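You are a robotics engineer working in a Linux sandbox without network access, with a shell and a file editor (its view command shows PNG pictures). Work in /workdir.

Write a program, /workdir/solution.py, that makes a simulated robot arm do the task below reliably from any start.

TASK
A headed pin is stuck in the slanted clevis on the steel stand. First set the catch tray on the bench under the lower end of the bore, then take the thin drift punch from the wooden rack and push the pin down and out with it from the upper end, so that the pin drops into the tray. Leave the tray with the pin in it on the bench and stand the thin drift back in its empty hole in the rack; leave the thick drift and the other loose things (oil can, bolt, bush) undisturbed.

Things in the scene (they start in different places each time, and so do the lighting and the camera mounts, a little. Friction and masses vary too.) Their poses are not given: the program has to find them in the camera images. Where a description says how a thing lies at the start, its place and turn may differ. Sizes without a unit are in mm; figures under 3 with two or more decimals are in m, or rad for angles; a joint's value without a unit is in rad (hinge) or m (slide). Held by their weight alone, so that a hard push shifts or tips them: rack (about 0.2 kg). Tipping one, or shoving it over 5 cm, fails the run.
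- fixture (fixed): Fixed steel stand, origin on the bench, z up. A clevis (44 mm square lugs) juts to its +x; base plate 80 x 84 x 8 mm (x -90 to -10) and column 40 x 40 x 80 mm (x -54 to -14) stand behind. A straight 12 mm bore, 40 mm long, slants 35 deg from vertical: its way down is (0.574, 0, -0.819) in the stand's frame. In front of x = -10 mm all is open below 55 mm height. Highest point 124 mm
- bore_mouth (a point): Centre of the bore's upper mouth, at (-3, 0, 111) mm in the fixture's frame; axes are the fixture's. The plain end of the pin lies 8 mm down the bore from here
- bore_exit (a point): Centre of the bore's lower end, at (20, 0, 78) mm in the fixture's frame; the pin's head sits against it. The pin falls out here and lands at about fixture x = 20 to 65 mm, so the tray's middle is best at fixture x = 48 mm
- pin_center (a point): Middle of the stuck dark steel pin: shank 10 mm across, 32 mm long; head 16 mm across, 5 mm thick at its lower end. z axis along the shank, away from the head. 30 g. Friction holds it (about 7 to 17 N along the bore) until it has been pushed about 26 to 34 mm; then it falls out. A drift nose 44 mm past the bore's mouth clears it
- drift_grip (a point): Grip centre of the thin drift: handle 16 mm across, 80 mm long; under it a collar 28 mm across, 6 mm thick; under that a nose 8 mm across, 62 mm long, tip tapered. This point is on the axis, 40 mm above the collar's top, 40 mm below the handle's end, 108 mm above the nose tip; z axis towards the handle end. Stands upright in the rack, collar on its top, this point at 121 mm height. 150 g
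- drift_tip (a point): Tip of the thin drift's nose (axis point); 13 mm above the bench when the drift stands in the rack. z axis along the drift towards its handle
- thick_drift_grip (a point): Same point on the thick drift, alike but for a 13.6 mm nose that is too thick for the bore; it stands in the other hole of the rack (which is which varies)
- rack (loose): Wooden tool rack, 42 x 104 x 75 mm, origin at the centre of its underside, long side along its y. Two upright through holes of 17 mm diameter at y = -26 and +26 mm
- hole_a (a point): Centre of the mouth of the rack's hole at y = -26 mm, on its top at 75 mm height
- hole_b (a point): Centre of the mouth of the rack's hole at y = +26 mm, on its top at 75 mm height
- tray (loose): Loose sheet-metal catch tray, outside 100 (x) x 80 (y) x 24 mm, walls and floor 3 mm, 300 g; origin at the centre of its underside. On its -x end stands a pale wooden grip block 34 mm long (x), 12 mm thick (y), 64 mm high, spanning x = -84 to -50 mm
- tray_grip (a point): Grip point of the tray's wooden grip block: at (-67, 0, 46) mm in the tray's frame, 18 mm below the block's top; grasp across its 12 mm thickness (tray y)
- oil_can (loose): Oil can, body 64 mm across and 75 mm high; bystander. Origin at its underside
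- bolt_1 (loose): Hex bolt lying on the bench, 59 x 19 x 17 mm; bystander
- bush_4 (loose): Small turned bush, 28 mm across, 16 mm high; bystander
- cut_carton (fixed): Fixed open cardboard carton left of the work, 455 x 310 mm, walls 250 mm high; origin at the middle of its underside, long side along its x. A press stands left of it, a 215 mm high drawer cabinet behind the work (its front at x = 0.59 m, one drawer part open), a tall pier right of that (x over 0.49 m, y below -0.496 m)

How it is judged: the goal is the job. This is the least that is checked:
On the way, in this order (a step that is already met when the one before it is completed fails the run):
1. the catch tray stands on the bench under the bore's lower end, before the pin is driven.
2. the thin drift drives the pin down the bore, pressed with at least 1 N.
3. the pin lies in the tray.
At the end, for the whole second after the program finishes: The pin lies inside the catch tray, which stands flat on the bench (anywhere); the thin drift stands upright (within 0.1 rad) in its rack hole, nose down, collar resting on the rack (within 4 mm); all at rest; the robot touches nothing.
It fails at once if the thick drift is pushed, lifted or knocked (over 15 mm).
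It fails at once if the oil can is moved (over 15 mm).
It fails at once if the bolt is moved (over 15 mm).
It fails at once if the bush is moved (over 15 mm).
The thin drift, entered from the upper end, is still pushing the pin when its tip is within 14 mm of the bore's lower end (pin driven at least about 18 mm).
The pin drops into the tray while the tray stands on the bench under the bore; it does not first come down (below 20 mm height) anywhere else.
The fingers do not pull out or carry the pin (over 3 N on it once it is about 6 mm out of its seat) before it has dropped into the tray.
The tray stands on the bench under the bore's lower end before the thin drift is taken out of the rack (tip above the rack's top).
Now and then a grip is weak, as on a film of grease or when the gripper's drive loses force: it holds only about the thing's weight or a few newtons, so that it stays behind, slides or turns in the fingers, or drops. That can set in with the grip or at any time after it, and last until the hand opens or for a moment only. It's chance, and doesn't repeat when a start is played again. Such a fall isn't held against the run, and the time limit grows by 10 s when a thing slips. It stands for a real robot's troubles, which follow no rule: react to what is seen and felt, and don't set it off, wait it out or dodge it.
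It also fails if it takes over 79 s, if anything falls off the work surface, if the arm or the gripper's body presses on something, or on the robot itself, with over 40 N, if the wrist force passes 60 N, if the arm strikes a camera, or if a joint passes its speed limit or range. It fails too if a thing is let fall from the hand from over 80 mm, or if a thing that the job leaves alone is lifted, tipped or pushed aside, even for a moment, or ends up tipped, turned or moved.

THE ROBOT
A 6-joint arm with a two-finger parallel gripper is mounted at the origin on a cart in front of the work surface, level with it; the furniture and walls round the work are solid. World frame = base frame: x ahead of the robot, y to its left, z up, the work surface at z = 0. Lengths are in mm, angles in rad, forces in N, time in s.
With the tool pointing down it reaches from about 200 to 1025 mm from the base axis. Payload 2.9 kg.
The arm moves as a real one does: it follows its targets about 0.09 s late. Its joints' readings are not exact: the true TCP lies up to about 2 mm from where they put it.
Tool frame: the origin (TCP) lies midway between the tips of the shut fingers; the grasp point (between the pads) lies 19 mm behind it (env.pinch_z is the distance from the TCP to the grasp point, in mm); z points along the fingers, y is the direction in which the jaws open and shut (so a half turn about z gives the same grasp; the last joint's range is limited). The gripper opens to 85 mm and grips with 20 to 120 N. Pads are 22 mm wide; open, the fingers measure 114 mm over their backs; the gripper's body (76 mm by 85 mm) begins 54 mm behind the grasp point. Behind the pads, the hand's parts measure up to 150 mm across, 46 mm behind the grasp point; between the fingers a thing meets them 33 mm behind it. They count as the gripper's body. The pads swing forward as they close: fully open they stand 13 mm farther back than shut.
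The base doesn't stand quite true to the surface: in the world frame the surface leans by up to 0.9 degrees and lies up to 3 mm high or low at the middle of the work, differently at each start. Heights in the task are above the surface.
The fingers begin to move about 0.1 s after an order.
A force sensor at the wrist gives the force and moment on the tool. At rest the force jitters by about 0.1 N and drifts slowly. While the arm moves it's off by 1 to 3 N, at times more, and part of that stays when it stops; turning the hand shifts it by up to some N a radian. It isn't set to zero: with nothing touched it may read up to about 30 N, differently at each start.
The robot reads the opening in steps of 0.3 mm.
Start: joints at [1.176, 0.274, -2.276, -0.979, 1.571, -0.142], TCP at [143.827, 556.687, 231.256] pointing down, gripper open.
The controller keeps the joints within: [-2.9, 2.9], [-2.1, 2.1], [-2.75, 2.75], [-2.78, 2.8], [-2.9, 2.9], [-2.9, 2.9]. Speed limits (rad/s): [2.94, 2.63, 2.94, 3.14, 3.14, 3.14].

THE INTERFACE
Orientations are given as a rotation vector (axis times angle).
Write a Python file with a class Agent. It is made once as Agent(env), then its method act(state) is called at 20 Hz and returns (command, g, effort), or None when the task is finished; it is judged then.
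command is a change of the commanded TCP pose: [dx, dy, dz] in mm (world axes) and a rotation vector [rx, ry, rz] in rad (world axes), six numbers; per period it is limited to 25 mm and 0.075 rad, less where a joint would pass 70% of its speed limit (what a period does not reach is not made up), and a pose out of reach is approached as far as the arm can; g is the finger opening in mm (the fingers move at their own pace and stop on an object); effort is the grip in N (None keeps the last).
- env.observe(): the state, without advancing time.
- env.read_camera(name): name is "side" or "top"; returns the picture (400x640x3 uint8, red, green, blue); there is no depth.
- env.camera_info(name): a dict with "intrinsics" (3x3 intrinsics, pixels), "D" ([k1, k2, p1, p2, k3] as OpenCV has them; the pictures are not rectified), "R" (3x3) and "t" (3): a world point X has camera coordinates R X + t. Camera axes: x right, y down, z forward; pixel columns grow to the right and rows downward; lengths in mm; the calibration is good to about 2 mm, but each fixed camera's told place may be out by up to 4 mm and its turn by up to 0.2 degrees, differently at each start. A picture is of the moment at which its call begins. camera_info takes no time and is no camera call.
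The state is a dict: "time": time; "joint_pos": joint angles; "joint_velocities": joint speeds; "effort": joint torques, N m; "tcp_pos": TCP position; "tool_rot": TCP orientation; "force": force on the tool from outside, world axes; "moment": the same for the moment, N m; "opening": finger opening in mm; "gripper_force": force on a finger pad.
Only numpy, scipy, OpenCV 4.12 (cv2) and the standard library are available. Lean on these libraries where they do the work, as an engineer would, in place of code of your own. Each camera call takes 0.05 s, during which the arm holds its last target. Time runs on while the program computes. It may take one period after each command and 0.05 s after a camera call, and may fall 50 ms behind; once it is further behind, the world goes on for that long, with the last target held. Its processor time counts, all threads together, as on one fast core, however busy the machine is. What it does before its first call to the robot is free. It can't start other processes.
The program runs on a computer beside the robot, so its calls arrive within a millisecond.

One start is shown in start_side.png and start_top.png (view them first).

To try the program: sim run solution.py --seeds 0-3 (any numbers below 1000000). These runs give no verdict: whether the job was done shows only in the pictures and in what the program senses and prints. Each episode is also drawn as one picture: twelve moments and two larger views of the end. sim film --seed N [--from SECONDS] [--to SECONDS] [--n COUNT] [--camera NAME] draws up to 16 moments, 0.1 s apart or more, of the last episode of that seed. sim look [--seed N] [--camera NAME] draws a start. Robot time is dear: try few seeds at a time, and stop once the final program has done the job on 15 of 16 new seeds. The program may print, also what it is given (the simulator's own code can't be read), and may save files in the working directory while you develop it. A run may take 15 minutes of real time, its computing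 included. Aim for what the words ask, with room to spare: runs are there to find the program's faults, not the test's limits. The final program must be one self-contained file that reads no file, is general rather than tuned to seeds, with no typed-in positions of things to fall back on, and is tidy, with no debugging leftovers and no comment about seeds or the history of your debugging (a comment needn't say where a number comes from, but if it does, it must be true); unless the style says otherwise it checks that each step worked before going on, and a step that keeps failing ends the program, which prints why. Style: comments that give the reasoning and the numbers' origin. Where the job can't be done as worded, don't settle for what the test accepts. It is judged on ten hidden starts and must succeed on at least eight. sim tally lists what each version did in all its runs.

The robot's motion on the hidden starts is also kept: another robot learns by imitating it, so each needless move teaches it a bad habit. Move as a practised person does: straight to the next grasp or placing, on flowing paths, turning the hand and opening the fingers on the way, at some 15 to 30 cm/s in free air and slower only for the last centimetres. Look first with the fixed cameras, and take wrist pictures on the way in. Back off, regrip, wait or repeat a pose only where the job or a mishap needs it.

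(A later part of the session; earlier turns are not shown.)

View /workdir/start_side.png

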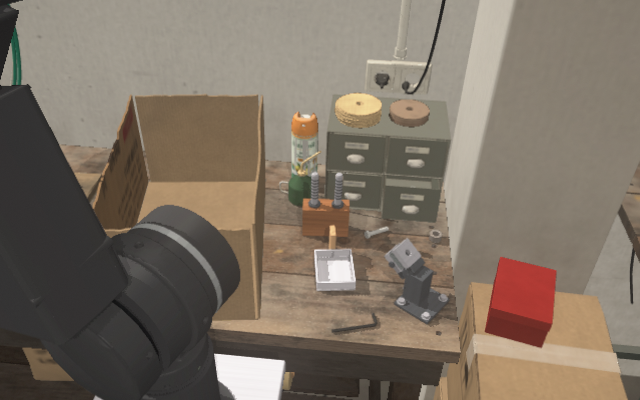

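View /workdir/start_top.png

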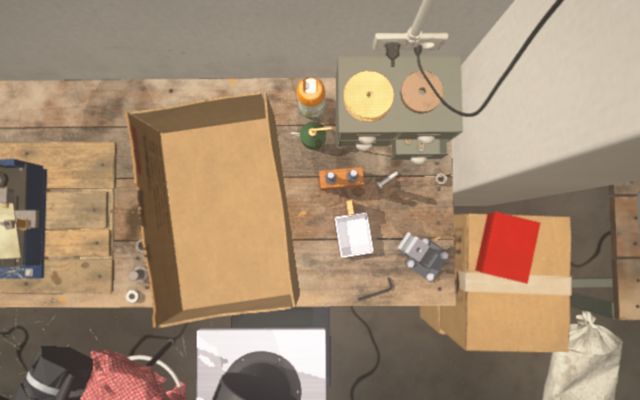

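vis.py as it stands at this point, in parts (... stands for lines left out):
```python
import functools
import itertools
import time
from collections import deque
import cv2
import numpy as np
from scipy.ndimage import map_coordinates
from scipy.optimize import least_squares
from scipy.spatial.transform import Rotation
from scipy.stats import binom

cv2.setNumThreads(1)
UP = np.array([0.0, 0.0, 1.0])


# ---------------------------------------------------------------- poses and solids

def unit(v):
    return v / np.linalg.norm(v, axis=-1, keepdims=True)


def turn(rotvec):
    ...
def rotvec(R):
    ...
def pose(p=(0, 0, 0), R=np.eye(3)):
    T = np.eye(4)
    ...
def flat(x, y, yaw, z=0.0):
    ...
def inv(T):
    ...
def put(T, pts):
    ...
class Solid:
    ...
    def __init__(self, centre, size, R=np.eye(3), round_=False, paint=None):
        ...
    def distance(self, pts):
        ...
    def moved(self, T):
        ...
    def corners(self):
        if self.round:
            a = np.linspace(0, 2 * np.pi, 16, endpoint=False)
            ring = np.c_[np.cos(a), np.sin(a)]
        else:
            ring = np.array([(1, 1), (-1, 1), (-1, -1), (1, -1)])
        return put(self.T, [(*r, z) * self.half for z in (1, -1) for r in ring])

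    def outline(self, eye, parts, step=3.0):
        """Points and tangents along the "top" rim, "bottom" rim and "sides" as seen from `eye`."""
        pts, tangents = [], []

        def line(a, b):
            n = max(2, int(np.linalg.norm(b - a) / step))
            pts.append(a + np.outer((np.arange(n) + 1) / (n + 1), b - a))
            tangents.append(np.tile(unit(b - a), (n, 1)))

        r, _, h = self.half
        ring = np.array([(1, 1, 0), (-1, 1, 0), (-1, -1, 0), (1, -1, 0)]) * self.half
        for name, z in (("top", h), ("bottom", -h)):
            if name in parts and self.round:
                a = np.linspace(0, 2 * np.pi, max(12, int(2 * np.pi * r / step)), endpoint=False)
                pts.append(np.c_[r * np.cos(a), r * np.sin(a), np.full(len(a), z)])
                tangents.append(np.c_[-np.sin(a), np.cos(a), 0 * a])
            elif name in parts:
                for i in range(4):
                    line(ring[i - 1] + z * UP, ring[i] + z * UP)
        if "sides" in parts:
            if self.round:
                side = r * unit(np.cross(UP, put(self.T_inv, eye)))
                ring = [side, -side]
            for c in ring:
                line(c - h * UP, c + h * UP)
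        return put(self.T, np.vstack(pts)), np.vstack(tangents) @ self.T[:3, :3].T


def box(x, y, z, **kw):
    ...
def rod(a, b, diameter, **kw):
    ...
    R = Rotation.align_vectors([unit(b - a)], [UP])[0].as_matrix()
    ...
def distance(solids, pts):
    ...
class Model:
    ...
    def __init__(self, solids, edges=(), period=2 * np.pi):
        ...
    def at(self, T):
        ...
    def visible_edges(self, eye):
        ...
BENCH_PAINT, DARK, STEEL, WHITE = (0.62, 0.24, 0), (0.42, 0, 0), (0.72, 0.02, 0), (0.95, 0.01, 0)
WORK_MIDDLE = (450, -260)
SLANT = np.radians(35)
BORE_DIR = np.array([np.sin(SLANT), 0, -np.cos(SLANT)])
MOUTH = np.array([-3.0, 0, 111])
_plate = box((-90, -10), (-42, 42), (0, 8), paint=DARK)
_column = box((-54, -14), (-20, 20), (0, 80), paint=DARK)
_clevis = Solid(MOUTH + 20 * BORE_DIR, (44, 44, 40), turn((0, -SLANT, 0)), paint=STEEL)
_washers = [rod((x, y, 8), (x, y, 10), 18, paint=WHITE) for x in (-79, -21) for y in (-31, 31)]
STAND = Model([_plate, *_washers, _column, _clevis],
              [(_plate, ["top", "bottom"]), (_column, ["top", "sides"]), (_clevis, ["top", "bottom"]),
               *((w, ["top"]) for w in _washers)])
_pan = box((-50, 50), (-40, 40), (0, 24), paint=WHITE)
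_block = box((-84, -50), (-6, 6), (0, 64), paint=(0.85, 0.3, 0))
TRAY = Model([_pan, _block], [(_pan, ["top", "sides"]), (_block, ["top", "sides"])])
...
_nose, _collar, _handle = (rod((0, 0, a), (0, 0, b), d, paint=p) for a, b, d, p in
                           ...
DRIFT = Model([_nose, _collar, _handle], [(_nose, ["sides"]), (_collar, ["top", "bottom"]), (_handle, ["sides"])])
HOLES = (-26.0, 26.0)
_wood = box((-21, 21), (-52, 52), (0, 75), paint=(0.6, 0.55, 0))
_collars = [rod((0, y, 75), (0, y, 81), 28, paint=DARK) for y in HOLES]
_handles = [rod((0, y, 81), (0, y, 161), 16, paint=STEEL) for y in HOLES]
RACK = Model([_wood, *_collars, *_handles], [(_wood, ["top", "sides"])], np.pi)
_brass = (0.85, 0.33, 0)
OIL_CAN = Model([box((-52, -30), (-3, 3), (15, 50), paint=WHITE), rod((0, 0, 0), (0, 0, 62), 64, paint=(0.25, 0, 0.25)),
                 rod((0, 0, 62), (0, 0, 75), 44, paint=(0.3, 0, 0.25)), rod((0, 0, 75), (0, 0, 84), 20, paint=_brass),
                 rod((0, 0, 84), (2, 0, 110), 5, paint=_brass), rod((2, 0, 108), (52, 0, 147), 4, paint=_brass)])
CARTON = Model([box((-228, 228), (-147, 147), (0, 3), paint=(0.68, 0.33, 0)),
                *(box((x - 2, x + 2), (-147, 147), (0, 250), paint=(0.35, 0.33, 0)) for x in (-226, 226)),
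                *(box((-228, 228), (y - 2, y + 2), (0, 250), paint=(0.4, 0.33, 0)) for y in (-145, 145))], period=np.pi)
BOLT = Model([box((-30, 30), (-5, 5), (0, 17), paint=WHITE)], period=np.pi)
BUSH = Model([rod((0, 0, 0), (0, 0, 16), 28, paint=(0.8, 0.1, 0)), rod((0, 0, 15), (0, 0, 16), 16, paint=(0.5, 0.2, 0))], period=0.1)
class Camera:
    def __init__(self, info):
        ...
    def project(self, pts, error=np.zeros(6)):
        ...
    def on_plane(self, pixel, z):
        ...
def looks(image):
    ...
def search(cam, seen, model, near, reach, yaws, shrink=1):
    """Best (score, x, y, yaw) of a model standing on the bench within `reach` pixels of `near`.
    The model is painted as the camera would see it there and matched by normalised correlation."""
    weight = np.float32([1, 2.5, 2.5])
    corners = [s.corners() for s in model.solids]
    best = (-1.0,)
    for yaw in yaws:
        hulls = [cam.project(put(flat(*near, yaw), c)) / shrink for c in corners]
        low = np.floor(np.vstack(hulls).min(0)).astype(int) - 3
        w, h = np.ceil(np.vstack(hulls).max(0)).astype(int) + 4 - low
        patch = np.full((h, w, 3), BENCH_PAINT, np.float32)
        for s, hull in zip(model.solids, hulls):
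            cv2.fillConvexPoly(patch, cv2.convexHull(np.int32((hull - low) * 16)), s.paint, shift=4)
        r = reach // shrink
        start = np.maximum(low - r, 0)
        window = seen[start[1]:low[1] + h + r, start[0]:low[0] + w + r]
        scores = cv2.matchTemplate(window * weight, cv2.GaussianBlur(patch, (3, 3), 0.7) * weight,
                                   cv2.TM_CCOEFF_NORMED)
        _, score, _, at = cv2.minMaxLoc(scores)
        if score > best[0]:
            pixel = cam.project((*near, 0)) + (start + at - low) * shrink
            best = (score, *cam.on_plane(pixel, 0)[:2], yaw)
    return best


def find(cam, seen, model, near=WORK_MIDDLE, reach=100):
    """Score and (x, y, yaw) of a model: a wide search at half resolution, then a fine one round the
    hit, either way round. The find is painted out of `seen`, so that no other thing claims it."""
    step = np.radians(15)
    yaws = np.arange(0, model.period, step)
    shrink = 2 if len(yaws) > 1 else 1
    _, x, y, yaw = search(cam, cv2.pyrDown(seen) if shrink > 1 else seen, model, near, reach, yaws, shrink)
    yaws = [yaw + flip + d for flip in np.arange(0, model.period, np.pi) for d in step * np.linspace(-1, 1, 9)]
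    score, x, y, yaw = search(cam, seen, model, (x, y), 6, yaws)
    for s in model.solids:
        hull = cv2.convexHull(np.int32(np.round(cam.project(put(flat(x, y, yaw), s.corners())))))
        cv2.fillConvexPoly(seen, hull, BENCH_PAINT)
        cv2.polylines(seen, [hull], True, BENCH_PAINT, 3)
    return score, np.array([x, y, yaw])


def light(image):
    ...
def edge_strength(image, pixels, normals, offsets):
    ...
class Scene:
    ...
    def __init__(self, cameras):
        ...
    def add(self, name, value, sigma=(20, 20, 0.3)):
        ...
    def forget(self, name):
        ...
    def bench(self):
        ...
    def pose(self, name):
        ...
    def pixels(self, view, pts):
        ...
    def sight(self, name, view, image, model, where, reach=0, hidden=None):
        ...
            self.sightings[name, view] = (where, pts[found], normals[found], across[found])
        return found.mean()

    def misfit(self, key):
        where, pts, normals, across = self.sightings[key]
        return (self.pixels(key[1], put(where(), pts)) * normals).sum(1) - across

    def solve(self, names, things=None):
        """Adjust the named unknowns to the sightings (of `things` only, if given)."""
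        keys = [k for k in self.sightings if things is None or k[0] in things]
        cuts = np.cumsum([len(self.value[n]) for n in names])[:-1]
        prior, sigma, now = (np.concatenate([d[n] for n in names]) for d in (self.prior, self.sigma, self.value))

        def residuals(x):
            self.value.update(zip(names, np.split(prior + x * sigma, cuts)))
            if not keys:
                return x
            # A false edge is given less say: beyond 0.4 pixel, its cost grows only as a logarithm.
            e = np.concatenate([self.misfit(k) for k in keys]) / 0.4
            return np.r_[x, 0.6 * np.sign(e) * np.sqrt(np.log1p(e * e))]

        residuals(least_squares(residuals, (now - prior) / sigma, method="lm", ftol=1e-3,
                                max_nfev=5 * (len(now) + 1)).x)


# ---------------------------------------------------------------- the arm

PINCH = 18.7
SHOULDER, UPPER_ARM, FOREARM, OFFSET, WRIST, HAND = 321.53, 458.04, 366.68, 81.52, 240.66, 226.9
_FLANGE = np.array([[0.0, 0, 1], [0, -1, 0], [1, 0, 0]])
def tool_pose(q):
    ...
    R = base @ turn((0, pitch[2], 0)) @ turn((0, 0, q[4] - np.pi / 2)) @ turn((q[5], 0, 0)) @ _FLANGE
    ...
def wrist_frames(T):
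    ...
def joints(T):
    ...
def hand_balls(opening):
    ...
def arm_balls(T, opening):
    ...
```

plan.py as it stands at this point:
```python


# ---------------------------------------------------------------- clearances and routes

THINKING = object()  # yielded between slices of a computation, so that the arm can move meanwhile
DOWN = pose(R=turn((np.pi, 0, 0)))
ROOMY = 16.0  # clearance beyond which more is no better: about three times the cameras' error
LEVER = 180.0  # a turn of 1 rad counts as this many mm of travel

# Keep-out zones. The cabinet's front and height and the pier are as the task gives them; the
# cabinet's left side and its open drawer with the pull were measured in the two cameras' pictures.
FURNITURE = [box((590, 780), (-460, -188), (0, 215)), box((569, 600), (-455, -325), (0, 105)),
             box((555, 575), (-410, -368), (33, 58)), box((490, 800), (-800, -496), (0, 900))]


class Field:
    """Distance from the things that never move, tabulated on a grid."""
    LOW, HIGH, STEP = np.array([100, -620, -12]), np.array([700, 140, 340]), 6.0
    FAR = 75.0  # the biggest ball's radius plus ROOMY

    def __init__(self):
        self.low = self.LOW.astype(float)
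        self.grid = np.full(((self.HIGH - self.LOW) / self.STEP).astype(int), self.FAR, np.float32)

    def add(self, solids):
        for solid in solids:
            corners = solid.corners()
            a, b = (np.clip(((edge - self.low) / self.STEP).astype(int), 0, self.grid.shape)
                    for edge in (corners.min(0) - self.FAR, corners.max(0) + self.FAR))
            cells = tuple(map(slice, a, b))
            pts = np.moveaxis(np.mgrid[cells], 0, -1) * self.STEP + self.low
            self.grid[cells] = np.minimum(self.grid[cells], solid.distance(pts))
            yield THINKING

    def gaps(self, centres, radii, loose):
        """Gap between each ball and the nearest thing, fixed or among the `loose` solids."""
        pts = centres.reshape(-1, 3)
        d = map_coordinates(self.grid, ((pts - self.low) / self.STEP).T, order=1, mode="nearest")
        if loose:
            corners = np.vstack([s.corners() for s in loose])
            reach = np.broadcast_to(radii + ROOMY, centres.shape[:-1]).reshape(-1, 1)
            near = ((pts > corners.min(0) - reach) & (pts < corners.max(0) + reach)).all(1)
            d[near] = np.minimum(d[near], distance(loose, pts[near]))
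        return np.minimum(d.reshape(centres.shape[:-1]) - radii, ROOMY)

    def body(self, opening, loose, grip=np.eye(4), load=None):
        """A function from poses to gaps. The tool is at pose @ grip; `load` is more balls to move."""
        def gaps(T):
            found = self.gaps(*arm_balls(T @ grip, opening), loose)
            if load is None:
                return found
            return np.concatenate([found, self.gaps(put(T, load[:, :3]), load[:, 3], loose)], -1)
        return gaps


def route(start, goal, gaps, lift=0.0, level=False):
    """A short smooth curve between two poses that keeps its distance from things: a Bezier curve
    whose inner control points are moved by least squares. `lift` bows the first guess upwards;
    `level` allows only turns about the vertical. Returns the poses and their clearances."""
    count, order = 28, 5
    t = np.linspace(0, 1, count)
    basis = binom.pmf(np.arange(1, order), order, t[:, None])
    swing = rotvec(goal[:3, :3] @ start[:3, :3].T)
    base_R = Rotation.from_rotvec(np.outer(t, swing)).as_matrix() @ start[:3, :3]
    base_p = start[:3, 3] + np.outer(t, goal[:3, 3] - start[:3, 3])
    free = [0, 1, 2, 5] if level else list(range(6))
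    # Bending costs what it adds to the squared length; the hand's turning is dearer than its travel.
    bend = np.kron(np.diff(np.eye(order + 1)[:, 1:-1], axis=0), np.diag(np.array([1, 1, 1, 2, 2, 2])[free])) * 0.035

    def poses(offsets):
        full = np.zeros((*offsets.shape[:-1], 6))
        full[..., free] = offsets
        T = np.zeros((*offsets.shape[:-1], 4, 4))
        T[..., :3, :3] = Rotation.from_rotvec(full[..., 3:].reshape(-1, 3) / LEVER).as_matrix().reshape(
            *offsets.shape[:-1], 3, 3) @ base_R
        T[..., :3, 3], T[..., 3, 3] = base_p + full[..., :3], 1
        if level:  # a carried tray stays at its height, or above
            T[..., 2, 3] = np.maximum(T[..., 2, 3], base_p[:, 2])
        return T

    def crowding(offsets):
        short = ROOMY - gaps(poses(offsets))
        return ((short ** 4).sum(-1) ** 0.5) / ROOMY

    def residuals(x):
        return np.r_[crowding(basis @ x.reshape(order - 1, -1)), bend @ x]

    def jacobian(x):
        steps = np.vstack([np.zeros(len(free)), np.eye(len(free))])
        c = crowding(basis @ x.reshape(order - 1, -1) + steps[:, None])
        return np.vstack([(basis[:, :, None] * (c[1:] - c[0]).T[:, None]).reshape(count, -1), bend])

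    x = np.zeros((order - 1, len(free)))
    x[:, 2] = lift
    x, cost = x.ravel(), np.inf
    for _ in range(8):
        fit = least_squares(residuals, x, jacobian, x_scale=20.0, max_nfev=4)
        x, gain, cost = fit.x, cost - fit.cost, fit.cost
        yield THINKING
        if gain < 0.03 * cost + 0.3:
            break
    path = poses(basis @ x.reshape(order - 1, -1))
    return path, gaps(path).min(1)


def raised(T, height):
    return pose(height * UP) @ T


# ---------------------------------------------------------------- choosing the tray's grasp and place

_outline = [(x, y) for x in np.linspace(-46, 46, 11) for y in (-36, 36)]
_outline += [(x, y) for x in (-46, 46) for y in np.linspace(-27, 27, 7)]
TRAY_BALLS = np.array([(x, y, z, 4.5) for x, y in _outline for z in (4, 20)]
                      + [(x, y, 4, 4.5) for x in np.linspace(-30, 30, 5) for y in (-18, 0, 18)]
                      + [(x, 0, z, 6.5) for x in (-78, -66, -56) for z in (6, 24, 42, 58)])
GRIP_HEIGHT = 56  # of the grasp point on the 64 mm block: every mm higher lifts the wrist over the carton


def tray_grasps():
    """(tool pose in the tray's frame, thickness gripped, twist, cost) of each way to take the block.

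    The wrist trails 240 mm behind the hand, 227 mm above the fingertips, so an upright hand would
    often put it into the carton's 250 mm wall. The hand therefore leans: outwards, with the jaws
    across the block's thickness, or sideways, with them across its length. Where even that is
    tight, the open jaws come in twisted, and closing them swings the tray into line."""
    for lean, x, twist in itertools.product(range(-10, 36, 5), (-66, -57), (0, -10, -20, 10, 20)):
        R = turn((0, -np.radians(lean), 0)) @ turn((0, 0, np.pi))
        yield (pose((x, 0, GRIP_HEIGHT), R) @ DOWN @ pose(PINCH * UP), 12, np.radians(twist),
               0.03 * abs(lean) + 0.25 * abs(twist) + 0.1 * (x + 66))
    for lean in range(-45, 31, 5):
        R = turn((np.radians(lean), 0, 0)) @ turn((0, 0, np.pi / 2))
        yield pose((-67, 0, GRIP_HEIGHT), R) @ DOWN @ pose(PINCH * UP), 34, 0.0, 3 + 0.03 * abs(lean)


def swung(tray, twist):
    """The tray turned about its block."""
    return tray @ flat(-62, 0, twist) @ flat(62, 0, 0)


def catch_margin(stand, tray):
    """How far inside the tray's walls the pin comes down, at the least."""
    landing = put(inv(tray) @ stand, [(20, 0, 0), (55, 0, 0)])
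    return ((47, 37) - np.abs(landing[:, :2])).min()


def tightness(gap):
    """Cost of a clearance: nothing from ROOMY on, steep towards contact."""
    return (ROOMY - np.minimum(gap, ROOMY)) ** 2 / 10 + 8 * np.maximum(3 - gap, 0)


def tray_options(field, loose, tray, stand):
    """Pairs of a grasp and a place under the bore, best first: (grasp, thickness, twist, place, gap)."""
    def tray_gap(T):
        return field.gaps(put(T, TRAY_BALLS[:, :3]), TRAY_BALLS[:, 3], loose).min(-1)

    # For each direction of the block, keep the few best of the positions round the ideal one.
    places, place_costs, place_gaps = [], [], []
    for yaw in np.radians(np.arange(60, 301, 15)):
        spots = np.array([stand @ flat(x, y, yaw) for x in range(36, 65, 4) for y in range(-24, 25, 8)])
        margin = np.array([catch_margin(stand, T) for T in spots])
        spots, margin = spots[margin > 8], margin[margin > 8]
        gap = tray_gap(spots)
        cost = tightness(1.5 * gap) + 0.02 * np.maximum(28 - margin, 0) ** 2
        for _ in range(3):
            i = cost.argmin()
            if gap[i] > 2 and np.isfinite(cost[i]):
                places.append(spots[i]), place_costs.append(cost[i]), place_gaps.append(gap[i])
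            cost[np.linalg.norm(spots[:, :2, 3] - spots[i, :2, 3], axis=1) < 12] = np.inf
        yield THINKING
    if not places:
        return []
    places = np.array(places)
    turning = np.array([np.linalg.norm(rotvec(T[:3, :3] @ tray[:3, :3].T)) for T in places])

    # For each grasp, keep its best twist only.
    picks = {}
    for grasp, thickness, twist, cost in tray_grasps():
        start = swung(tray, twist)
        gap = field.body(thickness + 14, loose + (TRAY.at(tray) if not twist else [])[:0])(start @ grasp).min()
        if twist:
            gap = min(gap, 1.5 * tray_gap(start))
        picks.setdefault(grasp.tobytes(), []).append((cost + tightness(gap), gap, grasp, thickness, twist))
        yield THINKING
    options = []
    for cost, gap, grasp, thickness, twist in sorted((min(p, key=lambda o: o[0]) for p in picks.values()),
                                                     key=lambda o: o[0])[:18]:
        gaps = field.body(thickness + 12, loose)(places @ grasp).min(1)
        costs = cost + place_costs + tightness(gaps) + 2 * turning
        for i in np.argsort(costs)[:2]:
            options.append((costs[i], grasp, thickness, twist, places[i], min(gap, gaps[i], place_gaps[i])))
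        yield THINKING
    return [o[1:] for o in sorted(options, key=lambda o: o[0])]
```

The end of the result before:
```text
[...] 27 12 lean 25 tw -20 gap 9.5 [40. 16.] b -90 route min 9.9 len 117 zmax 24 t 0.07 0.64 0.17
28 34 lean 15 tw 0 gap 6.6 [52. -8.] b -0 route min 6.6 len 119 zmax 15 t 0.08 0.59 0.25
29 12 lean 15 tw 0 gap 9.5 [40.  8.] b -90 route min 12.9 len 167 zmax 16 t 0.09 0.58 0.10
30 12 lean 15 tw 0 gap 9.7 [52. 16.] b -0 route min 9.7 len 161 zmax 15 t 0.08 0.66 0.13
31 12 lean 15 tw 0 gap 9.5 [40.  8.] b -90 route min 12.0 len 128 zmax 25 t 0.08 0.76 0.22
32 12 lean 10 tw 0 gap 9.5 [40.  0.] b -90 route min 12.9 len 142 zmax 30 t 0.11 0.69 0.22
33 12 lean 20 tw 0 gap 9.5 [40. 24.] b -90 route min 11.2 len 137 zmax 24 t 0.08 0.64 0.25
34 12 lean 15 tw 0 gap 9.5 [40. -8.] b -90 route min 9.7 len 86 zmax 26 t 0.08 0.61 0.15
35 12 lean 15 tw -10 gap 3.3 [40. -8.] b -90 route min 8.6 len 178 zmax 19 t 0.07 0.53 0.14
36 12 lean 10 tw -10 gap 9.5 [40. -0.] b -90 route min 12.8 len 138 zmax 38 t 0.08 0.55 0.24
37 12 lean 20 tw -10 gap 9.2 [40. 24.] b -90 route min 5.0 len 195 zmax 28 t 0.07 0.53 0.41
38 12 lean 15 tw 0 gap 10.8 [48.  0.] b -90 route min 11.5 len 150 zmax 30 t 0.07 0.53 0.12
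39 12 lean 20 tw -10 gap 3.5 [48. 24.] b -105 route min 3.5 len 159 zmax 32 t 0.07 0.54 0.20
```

```bash
cd /workdir; python3 - <<'E'
s=open('vis.py').read()
# sliced computations
s=s.replace('''UP = np.array([0.0, 0.0, 1.0])
''','''UP = np.array([0.0, 0.0, 1.0])
PERIOD = 0.05
THINKING = object()  # yielded between slices of a computation, so that the arm can move meanwhile
''')
s=s.replace('''            best = (score, *cam.on_plane(pixel, 0)[:2], yaw)
    return best''','''            best = (score, *cam.on_plane(pixel, 0)[:2], yaw)
        yield THINKING
    return best''')
s=s.replace('= search(cam','= yield from search(cam')
s=s.replace('''        residuals(least_squares(residuals, (now - prior) / sigma, method="lm", ftol=1e-3,
                                max_nfev=5 * (len(now) + 1)).x)
''','''        x = (now - prior) / sigma
        for _ in range(rounds):
            x = least_squares(residuals, x, method="lm", max_nfev=2).x
            residuals(x)
            yield THINKING
''').replace('things=None):\n        """Adjust','things=None, rounds=4):\n        """Adjust')
s=s.replace('parts, step=3.0','parts, step=4.0')
open('vis.py','w').write(s)
s=open('plan.py').read()
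s=s.replace("THINKING = object()  # yielded between slices of a computation, so that the arm can move meanwhile\n","")
s=s.replace('''def route(start, goal, gaps, lift=0.0, level=False):
    """A short smooth curve between two poses that keeps its distance from things: a Bezier curve
    whose inner control points are moved by least squares. `lift` bows the first guess upwards;
    `level` allows only turns about the vertical. Returns the poses and their clearances."""
    count, order = 28, 5''','''def route(start, goal, gaps, leave=None, arrive=None, lift=0.0, level=False):
    """A short smooth curve between two poses that keeps its distance from things: a Bezier curve
    whose inner control points are moved by least squares. `leave` and `arrive` are the directions
    wished for at its ends, `lift` bows the first guess upwards, and `level` allows only turns about
    the vertical. Returns the poses and their clearances."""
    count, order = 28, 5''')
s=s.replace('''
    def poses(offsets):''','''    chord = (goal[:3, 3] - start[:3, 3]) / order
    wish, weight = np.zeros((2, order - 1, len(free)))
    for row, direction, sign in ((0, leave, 1), (-1, arrive, -1)):
        if direction is not None:
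            wish[row, :3], weight[row, :3] = sign * (0.7 * np.linalg.norm(chord) * direction - chord), 0.1

    def poses(offsets):''')
s=s.replace("bend @ x]","bend @ x, weight.ravel() * (x - wish.ravel())]")
s=s.replace('''reshape(count, -1), bend])''','''reshape(count, -1), bend,
                          np.diag(weight.ravel())])''')
s=s.replace('''    x = np.zeros((order - 1, len(free)))
    x[:, 2] = lift
''','''    x = wish.copy()
    x[:, 2] += lift
''')
s=s.replace('''def raised(T, height):
    return pose(height * UP) @ T
''','''def raised(T, height):
    return pose(height * UP) @ T


def line(start, goal):
    """Poses at most 4 mm apart on the straight way between two poses."""
    shift, swing = goal[:3, 3] - start[:3, 3], rotvec(goal[:3, :3] @ start[:3, :3].T)
    count = 2 + int(np.hypot(np.linalg.norm(shift), LEVER * np.linalg.norm(swing)) / 4)
    return np.array([pose(start[:3, 3] + t * shift, turn(t * swing) @ start[:3, :3]) for t in np.linspace(0, 1, count)])


def way_out(T, gaps, length):
    """The pose from which to come straight onto a grasp, or to leave it for: upwards, backwards
    along the fingers or between the two, whichever is clearest."""
    ends = [pose(length * unit(k * UP - (1 - k) * T[:3, 2])) @ T for k in (0.5, 1, 0)]
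    return min(ends, key=lambda end: tightness(gaps(line(T, end)[::2]).min(1)).sum())
''')
s=s.replace('''    landing = put(inv(tray) @ stand, [(20, 0, 0), (55, 0, 0)])
    return ((47, 37) - np.abs(landing[:, :2])).min()''','''    landing = put(np.linalg.inv(tray) @ stand, np.array([(20, 0, 0), (55, 0, 0)]))
    return ((47, 37) - np.abs(landing[..., :2])).min((-1, -2))''')
s=s.replace('''        spots = np.array([stand @ flat(x, y, yaw) for x in range(36, 65, 4) for y in range(-24, 25, 8)])
        margin = np.array([catch_margin(stand, T) for T in spots])
''','''        spots = stand @ shifts @ flat(0, 0, yaw)
        margin = catch_margin(stand, spots)
''').replace('''    places, place_costs, place_gaps = [], [], []
''','''    shifts = np.array([pose((x, y, 0)) for x in range(36, 65, 4) for y in range(-24, 25, 8)])
    places, place_costs, place_gaps = [], [], []
''')
a=s.index('    # For each grasp, keep its best twist');
s=s[:a]+'''    # For each grasp, keep its best twist only.
    starts = np.array([swung(tray, twist) for twist in TWISTS])
    swing_gaps = np.where(TWISTS == 0, ROOMY, 1.5 * tray_gap(starts))
    picks = []
    for grasp, thickness, cost in tray_grasps():
        count = len(TWISTS) if thickness == 12 else 1
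        gaps = np.minimum(field.body(thickness + 14, loose)(starts[:count] @ grasp).min(1), swing_gaps[:count])
        costs = cost + tightness(gaps) + 15 * np.abs(TWISTS[:count])
        picks.append((costs.min(), gaps[costs.argmin()], grasp, thickness, TWISTS[costs.argmin()]))
        yield THINKING
    options = []
    for cost, gap, grasp, thickness, twist in sorted(picks, key=lambda o: o[0])[:16]:
        gaps = field.body(thickness + 12, loose)(places @ grasp).min(1)
        costs = cost + place_costs + tightness(gaps) + 2 * turning
        for i in np.argsort(costs)[:2]:
            options.append((costs[i], grasp, thickness, twist, places[i], min(gap, gaps[i], place_gaps[i])))
        yield THINKING
    return [o[1:] for o in sorted(options, key=lambda o: o[0])]
'''
s=s.replace('''    for lean, x, twist in itertools.product(range(-10, 36, 5), (-66, -57), (0, -10, -20, 10, 20)):''','''    for lean, x in itertools.product(range(-10, 36, 5), (-66, -57)):''')
s=s.replace('''        yield (pose((x, 0, GRIP_HEIGHT), R) @ DOWN @ pose(PINCH * UP), 12, np.radians(twist),
               0.03 * abs(lean) + 0.25 * abs(twist) + 0.1 * (x + 66))''','''        yield pose((x, 0, GRIP_HEIGHT), R) @ DOWN @ pose(PINCH * UP), 12, 0.03 * abs(lean) + 0.1 * (x + 66)''').replace('34, 0.0, 3 +','34, 3 +')
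s=s.replace('''

def tray_grasps''','''TWISTS = np.radians([0, -10, -20, 10, 20])


def tray_grasps''').replace("thickness gripped, twist, cost","thickness gripped, cost")
open('plan.py','w').write(s)
E
cat > act.py <<'E'


# ---------------------------------------------------------------- moving

class Failure(Exception):
    """The job cannot go on."""


class Mishap(Exception):
    """A step went wrong in a way that another try may mend."""


class Arm:
    """Plays queued joint positions, one a period, and keeps the force sensor's zero."""

    # The joints stick. Their torque logs fit a PI servo that lags by friction / gain after each
    # reversal until its integrator has caught up; the same lead is added to the command instead.
    STICTION = 0.85 * np.array([3.0, 5.0, 4.8, 3.6, 3.5, 4.1]) * 1e-3  # rad
    CATCH_UP = np.array([2.6, 2.0, 3.6, 2.8, 1.4, 1.6])  # 1/s
    SMOOTH = np.hanning(8)[1:-1] / np.hanning(8).sum()
    ACCELERATION = 600.0

    def __init__(self, state):
        self.state = state
        self.sent = self.pose
        self.q = joints(self.sent)
        self.queue, self.recent = deque(), deque([self.q] * len(self.SMOOTH), len(self.SMOOTH))
        self.tail_speed = 0.0
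        self.drag, self.lead, self.clock = np.zeros(6), np.zeros(6), state["time"]
        self.opening, self.effort = 85.0, 60.0
        self.readings = deque(maxlen=6)
        self.zero = np.zeros(6)

    @property
    def pose(self):
        return pose(self.state["tcp_pos"], turn(self.state["tool_rot"]))

    @property
    def target(self):
        """Where the queued motion ends."""
        return tool_pose(self.queue[-1] if self.queue else self.recent[-1])

    def update(self, state):
        self.state = state
        R = turn(state["tool_rot"])
        self.readings.append(np.r_[state["force"] @ R, state["moment"] @ R])

    def reading(self, count):
        return np.mean(list(self.readings)[-count:], 0)

    def tare(self, count=4):
        """The sensor's offset turns with the hand, so it is kept in the tool frame."""
        self.zero = self.reading(count)

    def force(self, count=1):
        return self.pose[:3, :3] @ (self.reading(count) - self.zero)[:3]

    def moment(self, count=1):
        return self.pose[:3, :3] @ (self.reading(count) - self.zero)[3:]

    def command(self):
        self.recent.append(self.queue.popleft() if self.queue else self.recent[-1])
        q = self.SMOOTH @ np.array(self.recent)
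        drag = np.clip(self.drag + (q - self.q) / 2e-4, -1, 1)
        self.lead *= np.exp(-self.CATCH_UP * (self.state["time"] - self.clock))
        self.lead += self.STICTION * (drag - self.drag)
        self.q, self.drag, self.clock = q, drag, self.state["time"]
        T = tool_pose(q + self.lead)
        shift, swing = T[:3, 3] - self.sent[:3, 3], rotvec(T[:3, :3] @ self.sent[:3, :3].T)
        share = min(1, 24 / (np.linalg.norm(shift) + 1e-9), 0.07 / (np.linalg.norm(swing) + 1e-9))
        self.sent = pose(self.sent[:3, 3] + share * shift, turn(share * swing) @ self.sent[:3, :3])
        return share * np.r_[shift, swing], self.opening, self.effort

    def follow(self, *legs, end_speed=0.0):
        """Queue legs of (poses, speed limits in mm/s) as one movement with limited acceleration."""
        poses = np.concatenate([[self.target]] + [p for p, _ in legs])
        limits = np.concatenate([np.broadcast_to(v, len(p)) for p, v in legs])
        swings = Rotation.from_matrix(poses[1:, :3, :3] @ poses[:-1, :3, :3].swapaxes(1, 2)).magnitude()
        steps = np.hypot(np.linalg.norm(np.diff(poses[:, :3, 3], axis=0), axis=1), LEVER * swings)
        knots = np.r_[0, np.cumsum(steps + 1e-6)]
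        s = np.linspace(0, knots[-1], 3 + int(2 * knots[-1]))
        v2 = np.interp(s, knots, np.r_[limits[0], limits]) ** 2
        v2[0], v2[-1] = (self.tail_speed if self.queue else 0) ** 2, end_speed ** 2
        ramp = 2 * self.ACCELERATION * s
        v2 = np.minimum(np.minimum.accumulate(v2 - ramp) + ramp, np.minimum.accumulate((v2 + ramp)[::-1])[::-1] - ramp)
        v = np.sqrt(np.maximum(v2, 0))
        times = np.r_[0, np.cumsum(2 * np.diff(s) / (v[1:] + v[:-1]))]
        along = np.interp(np.linspace(0, times[-1], 2 + int(times[-1] / PERIOD))[1:], times, s)
        q = np.array([joints(T) for T in poses])
        if np.abs(q[:, 5]).max() > 2.85 or q[:, 2].min() < -2.73:
            raise Failure("a planned movement leaves the joints' range")
        self.queue.extend(np.array([np.interp(along, knots, column) for column in q.T]).T)
        self.tail_speed = v[-1]

    def nudge(self, shift):
        """Shift the end of the queued motion, blending the shift in over the next half second."""
        if not self.queue:
            return self.follow((line(self.target, pose(shift) @ self.target), 40))
        share = np.minimum(np.arange(1, len(self.queue) + 1) / min(len(self.queue), 10), 1)
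        self.queue = deque(joints(pose(k * shift) @ tool_pose(q)) for k, q in zip(share, self.queue))

    def steer(self, T):
        """Make T the target at once, without smoothing: for feeling the way."""
        self.queue.clear()
        self.recent.extend([joints(T)] * len(self.SMOOTH))

    def remaining(self):
        return np.linalg.norm(self.target[:3, 3] - self.state["tcp_pos"])

    def wait(self, seconds):
        for _ in range(round(seconds / PERIOD)):
            yield

    def run(self, watch=None, within=0.0):
        """Play the queue, until its end is `within` reach or to the end. `watch` is called each period."""
        while self.queue or not np.allclose(self.recent[0], self.recent[-1], rtol=0, atol=2e-4):
            if watch:
                watch()
            if self.remaining() < within:
                return
            yield

    def guard(self):
        """Stop at an unexpected push. Without one the sensor strays by up to about 7 N in a long swing."""
        if np.linalg.norm(self.force()) > 14:
            self.steer(pose(unit(self.force())) @ self.pose)
            raise Mishap("the hand met something on its way")

    def grip(self, effort):
        """Close the fingers and wait until they have stopped."""
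        self.opening, self.effort = 0.0, effort
        widths = deque(maxlen=3)
        for i in range(30):
            yield
            widths.append(self.state["opening"])
            if i > 4 and np.ptp(widths) < 0.35:
                break

    def release(self, opening):
        self.opening = opening
        for _ in range(20):
            yield
            if self.state["opening"] > opening - 3:
                break


def pace(clearances, fastest=280.0):
    """Speed limits along a route: slow only where it is tight."""
    return np.interp(clearances, (0, ROOMY - 2), (50, fastest))


# ---------------------------------------------------------------- the job

_cap = rod((0, 0, -280), (0, 0, -289), 60)
CAP = Model([_cap], [(_cap, ["top"])])
BLOCK = Model(TRAY.solids, [(_block, ["top", "sides"])])
THINGS = {"tray": TRAY, "rack": RACK, "stand": STAND, "oil can": OIL_CAN, "bolt": BOLT, "bush": BUSH}
FITTED = ["tray", "rack", "stand"]
HALF_TURN = pose(R=turn((0, 0, np.pi)))


def hidden_by_arm(T, opening):
    """A test for which points the arm, with its tool at T, hides from an eye."""
    centres, radii = arm_balls(T, round(opening))
    q = joints(T)
    centre, _, axis, link = wrist_frames(T)
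    shoulder = SHOULDER * UP
    elbow = shoulder + UPPER_ARM * (np.sin(q[1]) * np.cross(axis, UP) + np.cos(q[1]) * UP)
    forearm = np.linspace(centre - WRIST * link - 80 * axis, elbow - 20 * axis, 9)
    centres = np.vstack([centres, forearm, np.linspace(shoulder, elbow, 8) + 40 * axis])
    radii = np.r_[radii + 2, np.linspace(66, 85, 9), [105] * 8]

    def hidden(eye, pts):
        rays, to_balls = unit(eye - pts), centres - pts[:, None]
        along = np.einsum("pbi,pi->pb", to_balls, rays)
        return ((along > 0) & ((to_balls ** 2).sum(-1) - along ** 2 < radii ** 2)).any(1)
    return hidden


class Shot:
    """One picture, with the pose that the arm had at that moment."""

    def __init__(self, env, view):
        state = env.observe()
        self.view, self.raw = view, env.read_camera(view)
        self.image = light(self.raw)
        self.tool = pose(state["tcp_pos"], turn(state["tool_rot"]))
        self.hidden = hidden_by_arm(self.tool, state["opening"])


class Agent:
    def __init__(self, env):
        self.env, self.arm, self.script = env, None, self.job()

    def act(self, state):
        self.arm = self.arm or Arm(state)
        self.arm.update(state)
        start = time.process_time()
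        try:
            # Compute for part of the period, then let the arm have its next target.
            while next(self.script) is THINKING and time.process_time() - start < 0.03:
                pass
        except StopIteration:
            return None
        except (Failure, Mishap) as why:
            print("Stopped:", why)
            return None
        return self.arm.command()

    def note(self, *what):
        pass

    def job(self):
        self.scene = Scene({view: Camera(self.env.camera_info(view)) for view in ("top", "side")})
        shots = self.look()
        self.arm.tare()
        self.swing_in()
        yield from self.survey(shots)
        yield from self.place_tray()
        yield from self.take_thin_drift()
        yield from self.drive_pin()
        yield from self.return_drift()

    # ---- seeing

    def look(self):
        return [Shot(self.env, view) for view in ("top", "side")]

    def sight(self, name, shots, model, where, reach=0):
        return [self.scene.sight(name, s.view, s.image, model, where, reach, s.hidden) for s in shots]

    def survey(self, shots):
        """Find all the things in the first pictures, and tabulate the room they leave."""
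        scene, top = self.scene, self.scene.cameras["top"]
        seen = looks(shots[0].raw)
        for name, model in {**THINGS, "carton": CARTON}.items():
            region = ((450, 100), 30) if model is CARTON else (WORK_MIDDLE, 100)
            score, place = yield from find(top, seen, model, *region)
            self.note(name, score, place)
            if score < (0.6 if name in FITTED else 0.35):
                raise Failure(f"the {name} is not to be seen (best match {score:.2f})")
            scene.add(name, place)
        self.orient_tray(shots)
        for reach in (7, 0):
            for name in FITTED:
                self.sight(name, shots, THINGS[name], functools.partial(scene.pose, name), reach)
                yield THINKING
            yield from scene.solve(["top", "side", "bench", *FITTED], rounds=3)
        self.field = Field()
        yield from self.field.add(FURNITURE + [box((-228, 228), (-152, 152), (0, 250)).moved(self.from_above("carton"))]
                                  + STAND.at(scene.pose("stand"))
                                  + [s for n in ("oil can", "bolt", "bush") for s in THINGS[n].at(self.from_above(n))])

    def from_above(self, name):
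        """Pose of a thing that was only placed in the top picture, with that camera's error taken out."""
        x, y, yaw = self.scene.value[name]
        cam, bench = self.scene.cameras["top"], self.scene.bench()
        pixel = cam.project((x, y, 0))
        fit = least_squares(lambda p: self.scene.pixels("top", put(bench, (*p, 0))) - pixel, (x, y))
        return bench @ flat(*fit.x, yaw)

    def orient_tray(self, shots):
        """The tray looks much the same either way round; the block's own edges tell which it is."""
        def block_seen(place):
            return sum(self.sight("block", shots, BLOCK, lambda: flat(*place), 3))
        place = self.scene.value["tray"]
        self.note("block", block_seen(place), block_seen(place + (0, 0, np.pi)))
        self.scene.add("tray", max(place, place + (0, 0, np.pi), key=block_seen))
        self.scene.forget("block")

    def calibrate(self, shots):
        """Tie the cameras to the arm by the round cap on top of its wrist. Returns how far that
        moves the things. The cap's rim is rounded, so its seeming size is left free."""
        scene, name = self.scene, f"cap {len(self.scene.value)}"
        before = np.mean([scene.pose(n)[:3, 3] for n in FITTED], 0)
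        scene.add(name, (1, 1), (0.03, 0.03))
        for reach in (6, 0):
            for i, s in enumerate(shots):
                def where(i=i, tool=s.tool):
                    return tool * (scene.value[name][i], scene.value[name][i], 1, 1)
                self.note("cap", scene.sight(name, s.view, s.image, CAP, where, reach))
            yield from scene.solve(["top", "side", "bench", name, *FITTED], rounds=2)
        shift = np.mean([scene.pose(n)[:3, 3] for n in FITTED], 0) - before
        self.field.low += shift
        self.note("shift", shift, scene.value[name], scene.value["bench"])
        return shift

    # ---- the tray

    def swing_in(self):
        """Set off towards the work, over the carton, while the pictures are worked through."""
        start = self.arm.pose
        path = line(start, flat(*WORK_MIDDLE, -1.0, start[2, 3]) @ DOWN)
        path = path[:int(0.62 * len(path))]
        path[:, 2, 3] += (300 - start[2, 3]) * np.sin(np.minimum(np.arange(len(path)) / 55, 1) * np.pi / 2)
        self.arm.follow((path, 210), end_speed=210)
        self.arm.opening = 46

    def nearest_half_turn(self, grasp, *frames):
        """The grasp or its twin, turned by half a turn: the one that needs less of the last joint."""
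        now = joints(self.arm.target)[5]

        def cost(g):
            q6 = np.array([joints(F @ g)[5] for F in frames])
            return abs(q6[0] - now) + 10 * max(np.abs(q6).max() - 2.3, 0)
        return min(grasp, grasp @ HALF_TURN, key=cost)

    def heading(self):
        """Direction in which the queued motion ends, if it ends at speed."""
        arm = self.arm
        if len(arm.queue) > 1 and arm.tail_speed > 0:
            return unit(arm.target[:3, 3] - tool_pose(arm.queue[-2])[:3, 3])
        return None

    def reach_for(self, goal, gaps, depth, leave=None):
        """Queue the empty hand's way to a grasp; its last `depth` mm are straight and slow."""
        door = way_out(goal, gaps, depth)
        last = line(door, goal)
        floor = min(gaps(last).min(), gaps(self.arm.target).min(), 8) - 2
        for lift in (0, 60, 140):
            path, clear = yield from route(self.arm.target, door, gaps, leave, unit(goal[:3, 3] - door[:3, 3]), lift)
            self.note("reach", clear.min(), floor)
            if clear.min() > floor:
                self.arm.follow((path, pace(clear)), (last, np.linspace(90, 45, len(last))))
                return
        raise Failure("there is no clear way for the hand")

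    def place_tray(self):
        arm, scene = self.arm, self.scene
        tray, stand, rack = scene.pose("tray"), scene.pose("stand"), RACK.at(scene.pose("rack"))
        options = yield from tray_options(self.field, rack, tray, stand)
        grasp, thickness, twist, place, gap = options[0]
        self.note("option", thickness, np.degrees(np.arccos(-grasp[2, 2])), np.degrees(twist), gap)
        start = swung(tray, twist)
        grasp = self.nearest_half_turn(grasp, start, place)
        arm.opening = thickness + 14 + round(25 * abs(twist))
        yield from self.reach_for(start @ grasp, self.field.body(arm.opening, rack + TRAY.at(start)), 32, self.heading())
        path, clear = yield from route(raised(start, 14), raised(place, 14),
                                       self.field.body(thickness, rack, grasp, TRAY_BALLS), level=True)
        yield from arm.run(arm.guard, within=70)
        shift = pose((yield from self.calibrate(self.look())))
        arm.nudge(shift[:3, 3])
        yield from arm.run(arm.guard)
        arm.tare(2)
        yield from arm.grip(110)
        self.note("gripped", arm.state["opening"], arm.force(), arm.moment())
        path = shift @ path @ grasp
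        down = line(path[-1], raised(path[-1], -11))
        arm.follow((line(arm.target, path[0]), 60), (path, pace(clear, 200)), (down, 50), end_speed=15)
        yield from arm.run(within=30)
        self.note("carrying", arm.force(4), arm.moment(4))
        carried = arm.force(4)
        while arm.queue:
            yield
        arm.follow((line(arm.target, raised(arm.target, -8)), 15))
        while arm.queue and (arm.force() - carried)[2] < 2.5:
            yield
        arm.steer(arm.pose)
        self.note("down", arm.pose[2, 3] - path[-1][2, 3] + 14)
        self.calibration_shots = self.look()
        arm.opening = thickness + 12
        yield from self.calibrate(self.calibration_shots)
        yield from arm.release(thickness + 12)
        self.tray_place = shift @ place

    # ---- the drifts

    def drift_home(self, hole):
        return self.scene.pose("rack") @ pose((0, HOLES[hole], 13))

    def around(self, hole):
        """The loose solids near the hand when it works at a hole of the rack."""
        rack = self.scene.pose("rack")
        return [_wood.moved(rack)] + DRIFT.at(self.drift_home(1 - hole)) + TRAY.at(self.tray_place)

    def drift_grasp(self, hole):
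        """Cost and tool pose, in the drift's frame, of the best grasp 20 mm below the handle's end."""
        home, here = self.drift_home(hole), self.arm.target
        angles = np.radians(list(itertools.product(range(0, 360, 15), range(-30, 31, 10))))
        grasps = np.array([flat(0, 0, yaw, 128) @ pose(R=turn((0, lean, 0))) @ DOWN @ pose(PINCH * UP) for yaw, lean in angles])
        turning = Rotation.from_matrix((home @ grasps)[:, :3, :3] @ here[:3, :3].T).magnitude()
        near = turning < 2
        grasps, angles, turning = grasps[near], angles[near], turning[near]
        gaps = self.field.body(28, self.around(hole))(home @ grasps).min(1)
        costs = tightness(gaps) + 12 * np.abs(angles[:, 1]) + 2 * turning + 3 * np.abs(np.cos(angles[:, 0]))
        self.note("drift grasp", hole, np.degrees(angles[costs.argmin()]), gaps[costs.argmin()])
        return costs.min(), grasps[costs.argmin()]

    def take_thin_drift(self):
        arm = self.arm
        gaps = self.field.body(round(arm.opening), RACK.at(self.scene.pose("rack")) + TRAY.at(self.tray_place))
        out = way_out(arm.target, gaps, 30)
        leave = unit(out[:3, 3] - arm.target[:3, 3])
        arm.follow((line(arm.target, out), 90), end_speed=90)
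        holes = sorted((0, 1), key=lambda h: self.drift_grasp(h)[0])
        for hole in holes:
            yield THINKING
            _, grasp = self.drift_grasp(hole)
            home = self.drift_home(hole)
            gaps = self.field.body(28, self.around(hole) + DRIFT.at(home))
            yield from self.reach_for(home @ grasp, gaps, 42, leave)
            arm.opening = 28
            yield from arm.run(arm.guard)
            arm.tare(2)
            yield from self.feel()
            if hole == holes[0]:
                yield from arm.release(28)
                out = way_out(arm.target, gaps, 42)
                leave = unit(out[:3, 3] - arm.target[:3, 3])
                arm.follow((line(arm.target, out), 90), end_speed=90)
        self.hole, self.grasp = hole, grasp

    def feel(self):
        arm = self.arm
        seat = arm.target
        self.note("at drift")
        yield from arm.grip(60)
        self.note("gripped", arm.state["opening"], arm.force(), arm.moment())
        side = unit(np.cross(seat[:3, 1], UP))
        arm.follow((line(seat, raised(seat, 1.5)), 15))
        yield from arm.run()
        yield from arm.wait(0.3)
        self.note("lifted", arm.force(4))
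        up = arm.target
        arm.follow((line(up, pose(3.2 * side) @ up), 10))
        yield from arm.run()
        yield from arm.wait(0.4)
        self.note("side", arm.force(4))
        arm.follow((line(arm.target, up), 15), (line(up, seat), 15))
        yield from arm.run()
        yield from arm.wait(0.2)
        self.note("back", arm.force(4))

    def drive_pin(self):
        arm = self.arm
        arm.follow((line(arm.target, raised(arm.target, 80)), 100))
        yield from arm.run()
        yield from arm.wait(0.3)
        self.look()

    def return_drift(self):
        yield
E
cat > harness.py <<'E'


import pickle
_Agent, _Shot = Agent, Shot
SHOTS = []
class Shot(_Shot):
    def __init__(s, env, view):
        t = env.observe()['time']; _Shot.__init__(s, env, view); SHOTS.append((t, view, s.raw, s.tool))
class Agent(_Agent):
    def __init__(s, env):
        _Agent.__init__(s, env); s.log = []; s.notes = []
        np.set_printoptions(precision=2, suppress=True, linewidth=200)
    def note(s, *w):
        s.notes.append((s.arm.state['time'], w))
        if w[0] not in QUIET: print('%.2f' % s.arm.state['time'], *[('%.2f' % x if isinstance(x, float) else x) for x in w])
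    def act(s, st):
        try: r = _Agent.act(s, st)
        except Exception:
            import traceback; print(traceback.format_exc()); r = None
        s.log.append(dict(st, des=tool_pose(s.arm.q), g=s.arm.opening, f=s.arm.force(), m=s.arm.moment()))
        if r is None:
            n = time.time_ns(); print('LOG', n, 'end %.1f' % st['time'])
            pickle.dump(dict(log=s.log, notes=s.notes, shots=SHOTS, value=s.scene.value, info={c: s.env.camera_info(c) for c in ('top', 'side')}), open('/workdir/data/r_%d.pkl' % n, 'wb'))
        return r
QUIET = ('tray', 'rack', 'stand', 'oil can', 'bolt', 'bush', 'carton')
E
cat > go.sh <<'E'
cd /workdir; cat vis.py plan.py act.py harness.py $2 > dev.py
sim run dev.py --seeds $1 > log.txt; python3 - <<'F'
import re,os
t=open('/workdir/log.txt').read()
for blk in re.split(r'(?m)^(?=seed \d+:)',t):
    m=re.match(r'seed (\d+):.*?LOG (\d+)',blk,re.S)
    if m: os.replace(f'/workdir/data/r_{m[2]}.pkl',f'/workdir/data/run{m[1]}.pkl')
print(t)
F
E
bash go.sh 3,7
```

```text
seed 3: ran (22.4 s)
  peaks (forces smoothed over 0.04 s; joint_speed as a share of its limit): {'wrist_N': 57.89, 'joint_speed': 0.31}
  printed:
    1.90 block 1.97 1.89
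    2.90 option 12 10.00 0.00 9.50
    3.05 reach 10.56 4.38
    5.00 cap 1.00
    5.00 cap 0.95
    5.20 cap 1.00
    5.20 cap 1.00
    5.30 shift [-2.12  2.28 -3.49] [1.02 1.04] [-3.96  0.01 -0.01]
    6.25 gripped 10.06 [-6.83  4.65 13.04] [1.23 1.6  0.07]
    7.45 carrying [ 0.41 -0.11 -3.08] [-0.23 -0.15  0.  ]
    8.15 down -0.13
    8.15 cap 0.98
    8.15 cap 0.98
    8.35 cap 1.00
    8.35 cap 0.93
    8.45 shift [ 0.04 -0.05 -0.1 ] [1.03 1.04] [-4.06  0.01 -0.01]
    8.50 drift grasp 0 [285.   0.] 16.00
    8.50 drift grasp 1 [270.   0.] 16.00
    8.55 drift grasp 1 [270.   0.] 16.00
    8.65 reach 9.38 3.88
    11.15 at drift
    11.50 gripped 14.50 [-0.3   0.18 -0.7 ] [ 0.01 -0.02  0.01]
    12.20 lifted [-0.19  0.2  -1.42]
    13.30 side [-0.62 -1.71 -1.27]
    14.15 back [-13.63  14.38  37.27]
    14.40 drift grasp 0 [285.   0.] 16.00
    14.50 reach 9.38 3.88
    16.40 at drift
    16.75 gripped 14.50 [0.32 1.29 2.02] [ 0.3  -0.13  0.01]
    17.45 lifted [ 0.36  0.46 -1.5 ]
    18.55 side [ 0.38 -0.05 -1.44]
    19.40 back [-7.25  7.   20.3 ]
    LOG 1799217950378220451 end 21.1
seed 7: stopped at 8.99 s: the force at the wrist passed 60 N (8.99 s)
  peaks (forces smoothed over 0.04 s; joint_speed as a share of its limit): {'wrist_N': 60.28, 'joint_speed': 0.28}
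  printed:
    2.15 block 1.80 1.65
    3.15 option 34 30.00 0.00 11.50
    3.35 reach 10.15 4.50
    5.40 cap 0.96
    5.40 cap 1.00
    5.60 cap 0.96
    5.60 cap 0.97
    5.70 shift [ 0.13 -0.62 -1.35] [1.04 1.03] [-2.05  0.01 -0.  ]
    6.70 gripped 32.26 [-16.5   -5.67  33.67] [2.09 3.29 1.68]
    8.25 carrying [-4.59 -0.67 -3.93] [-0.11 -0.23  0.04]
    8.85 down 0.36
    8.85 cap 1.00
    8.85 cap 0.85
seed 3 drawn, picture: /workdir/pics/film_47_3.png
seed 7 drawn, picture: /workdir/pics/film_47_7.png
2 run
```

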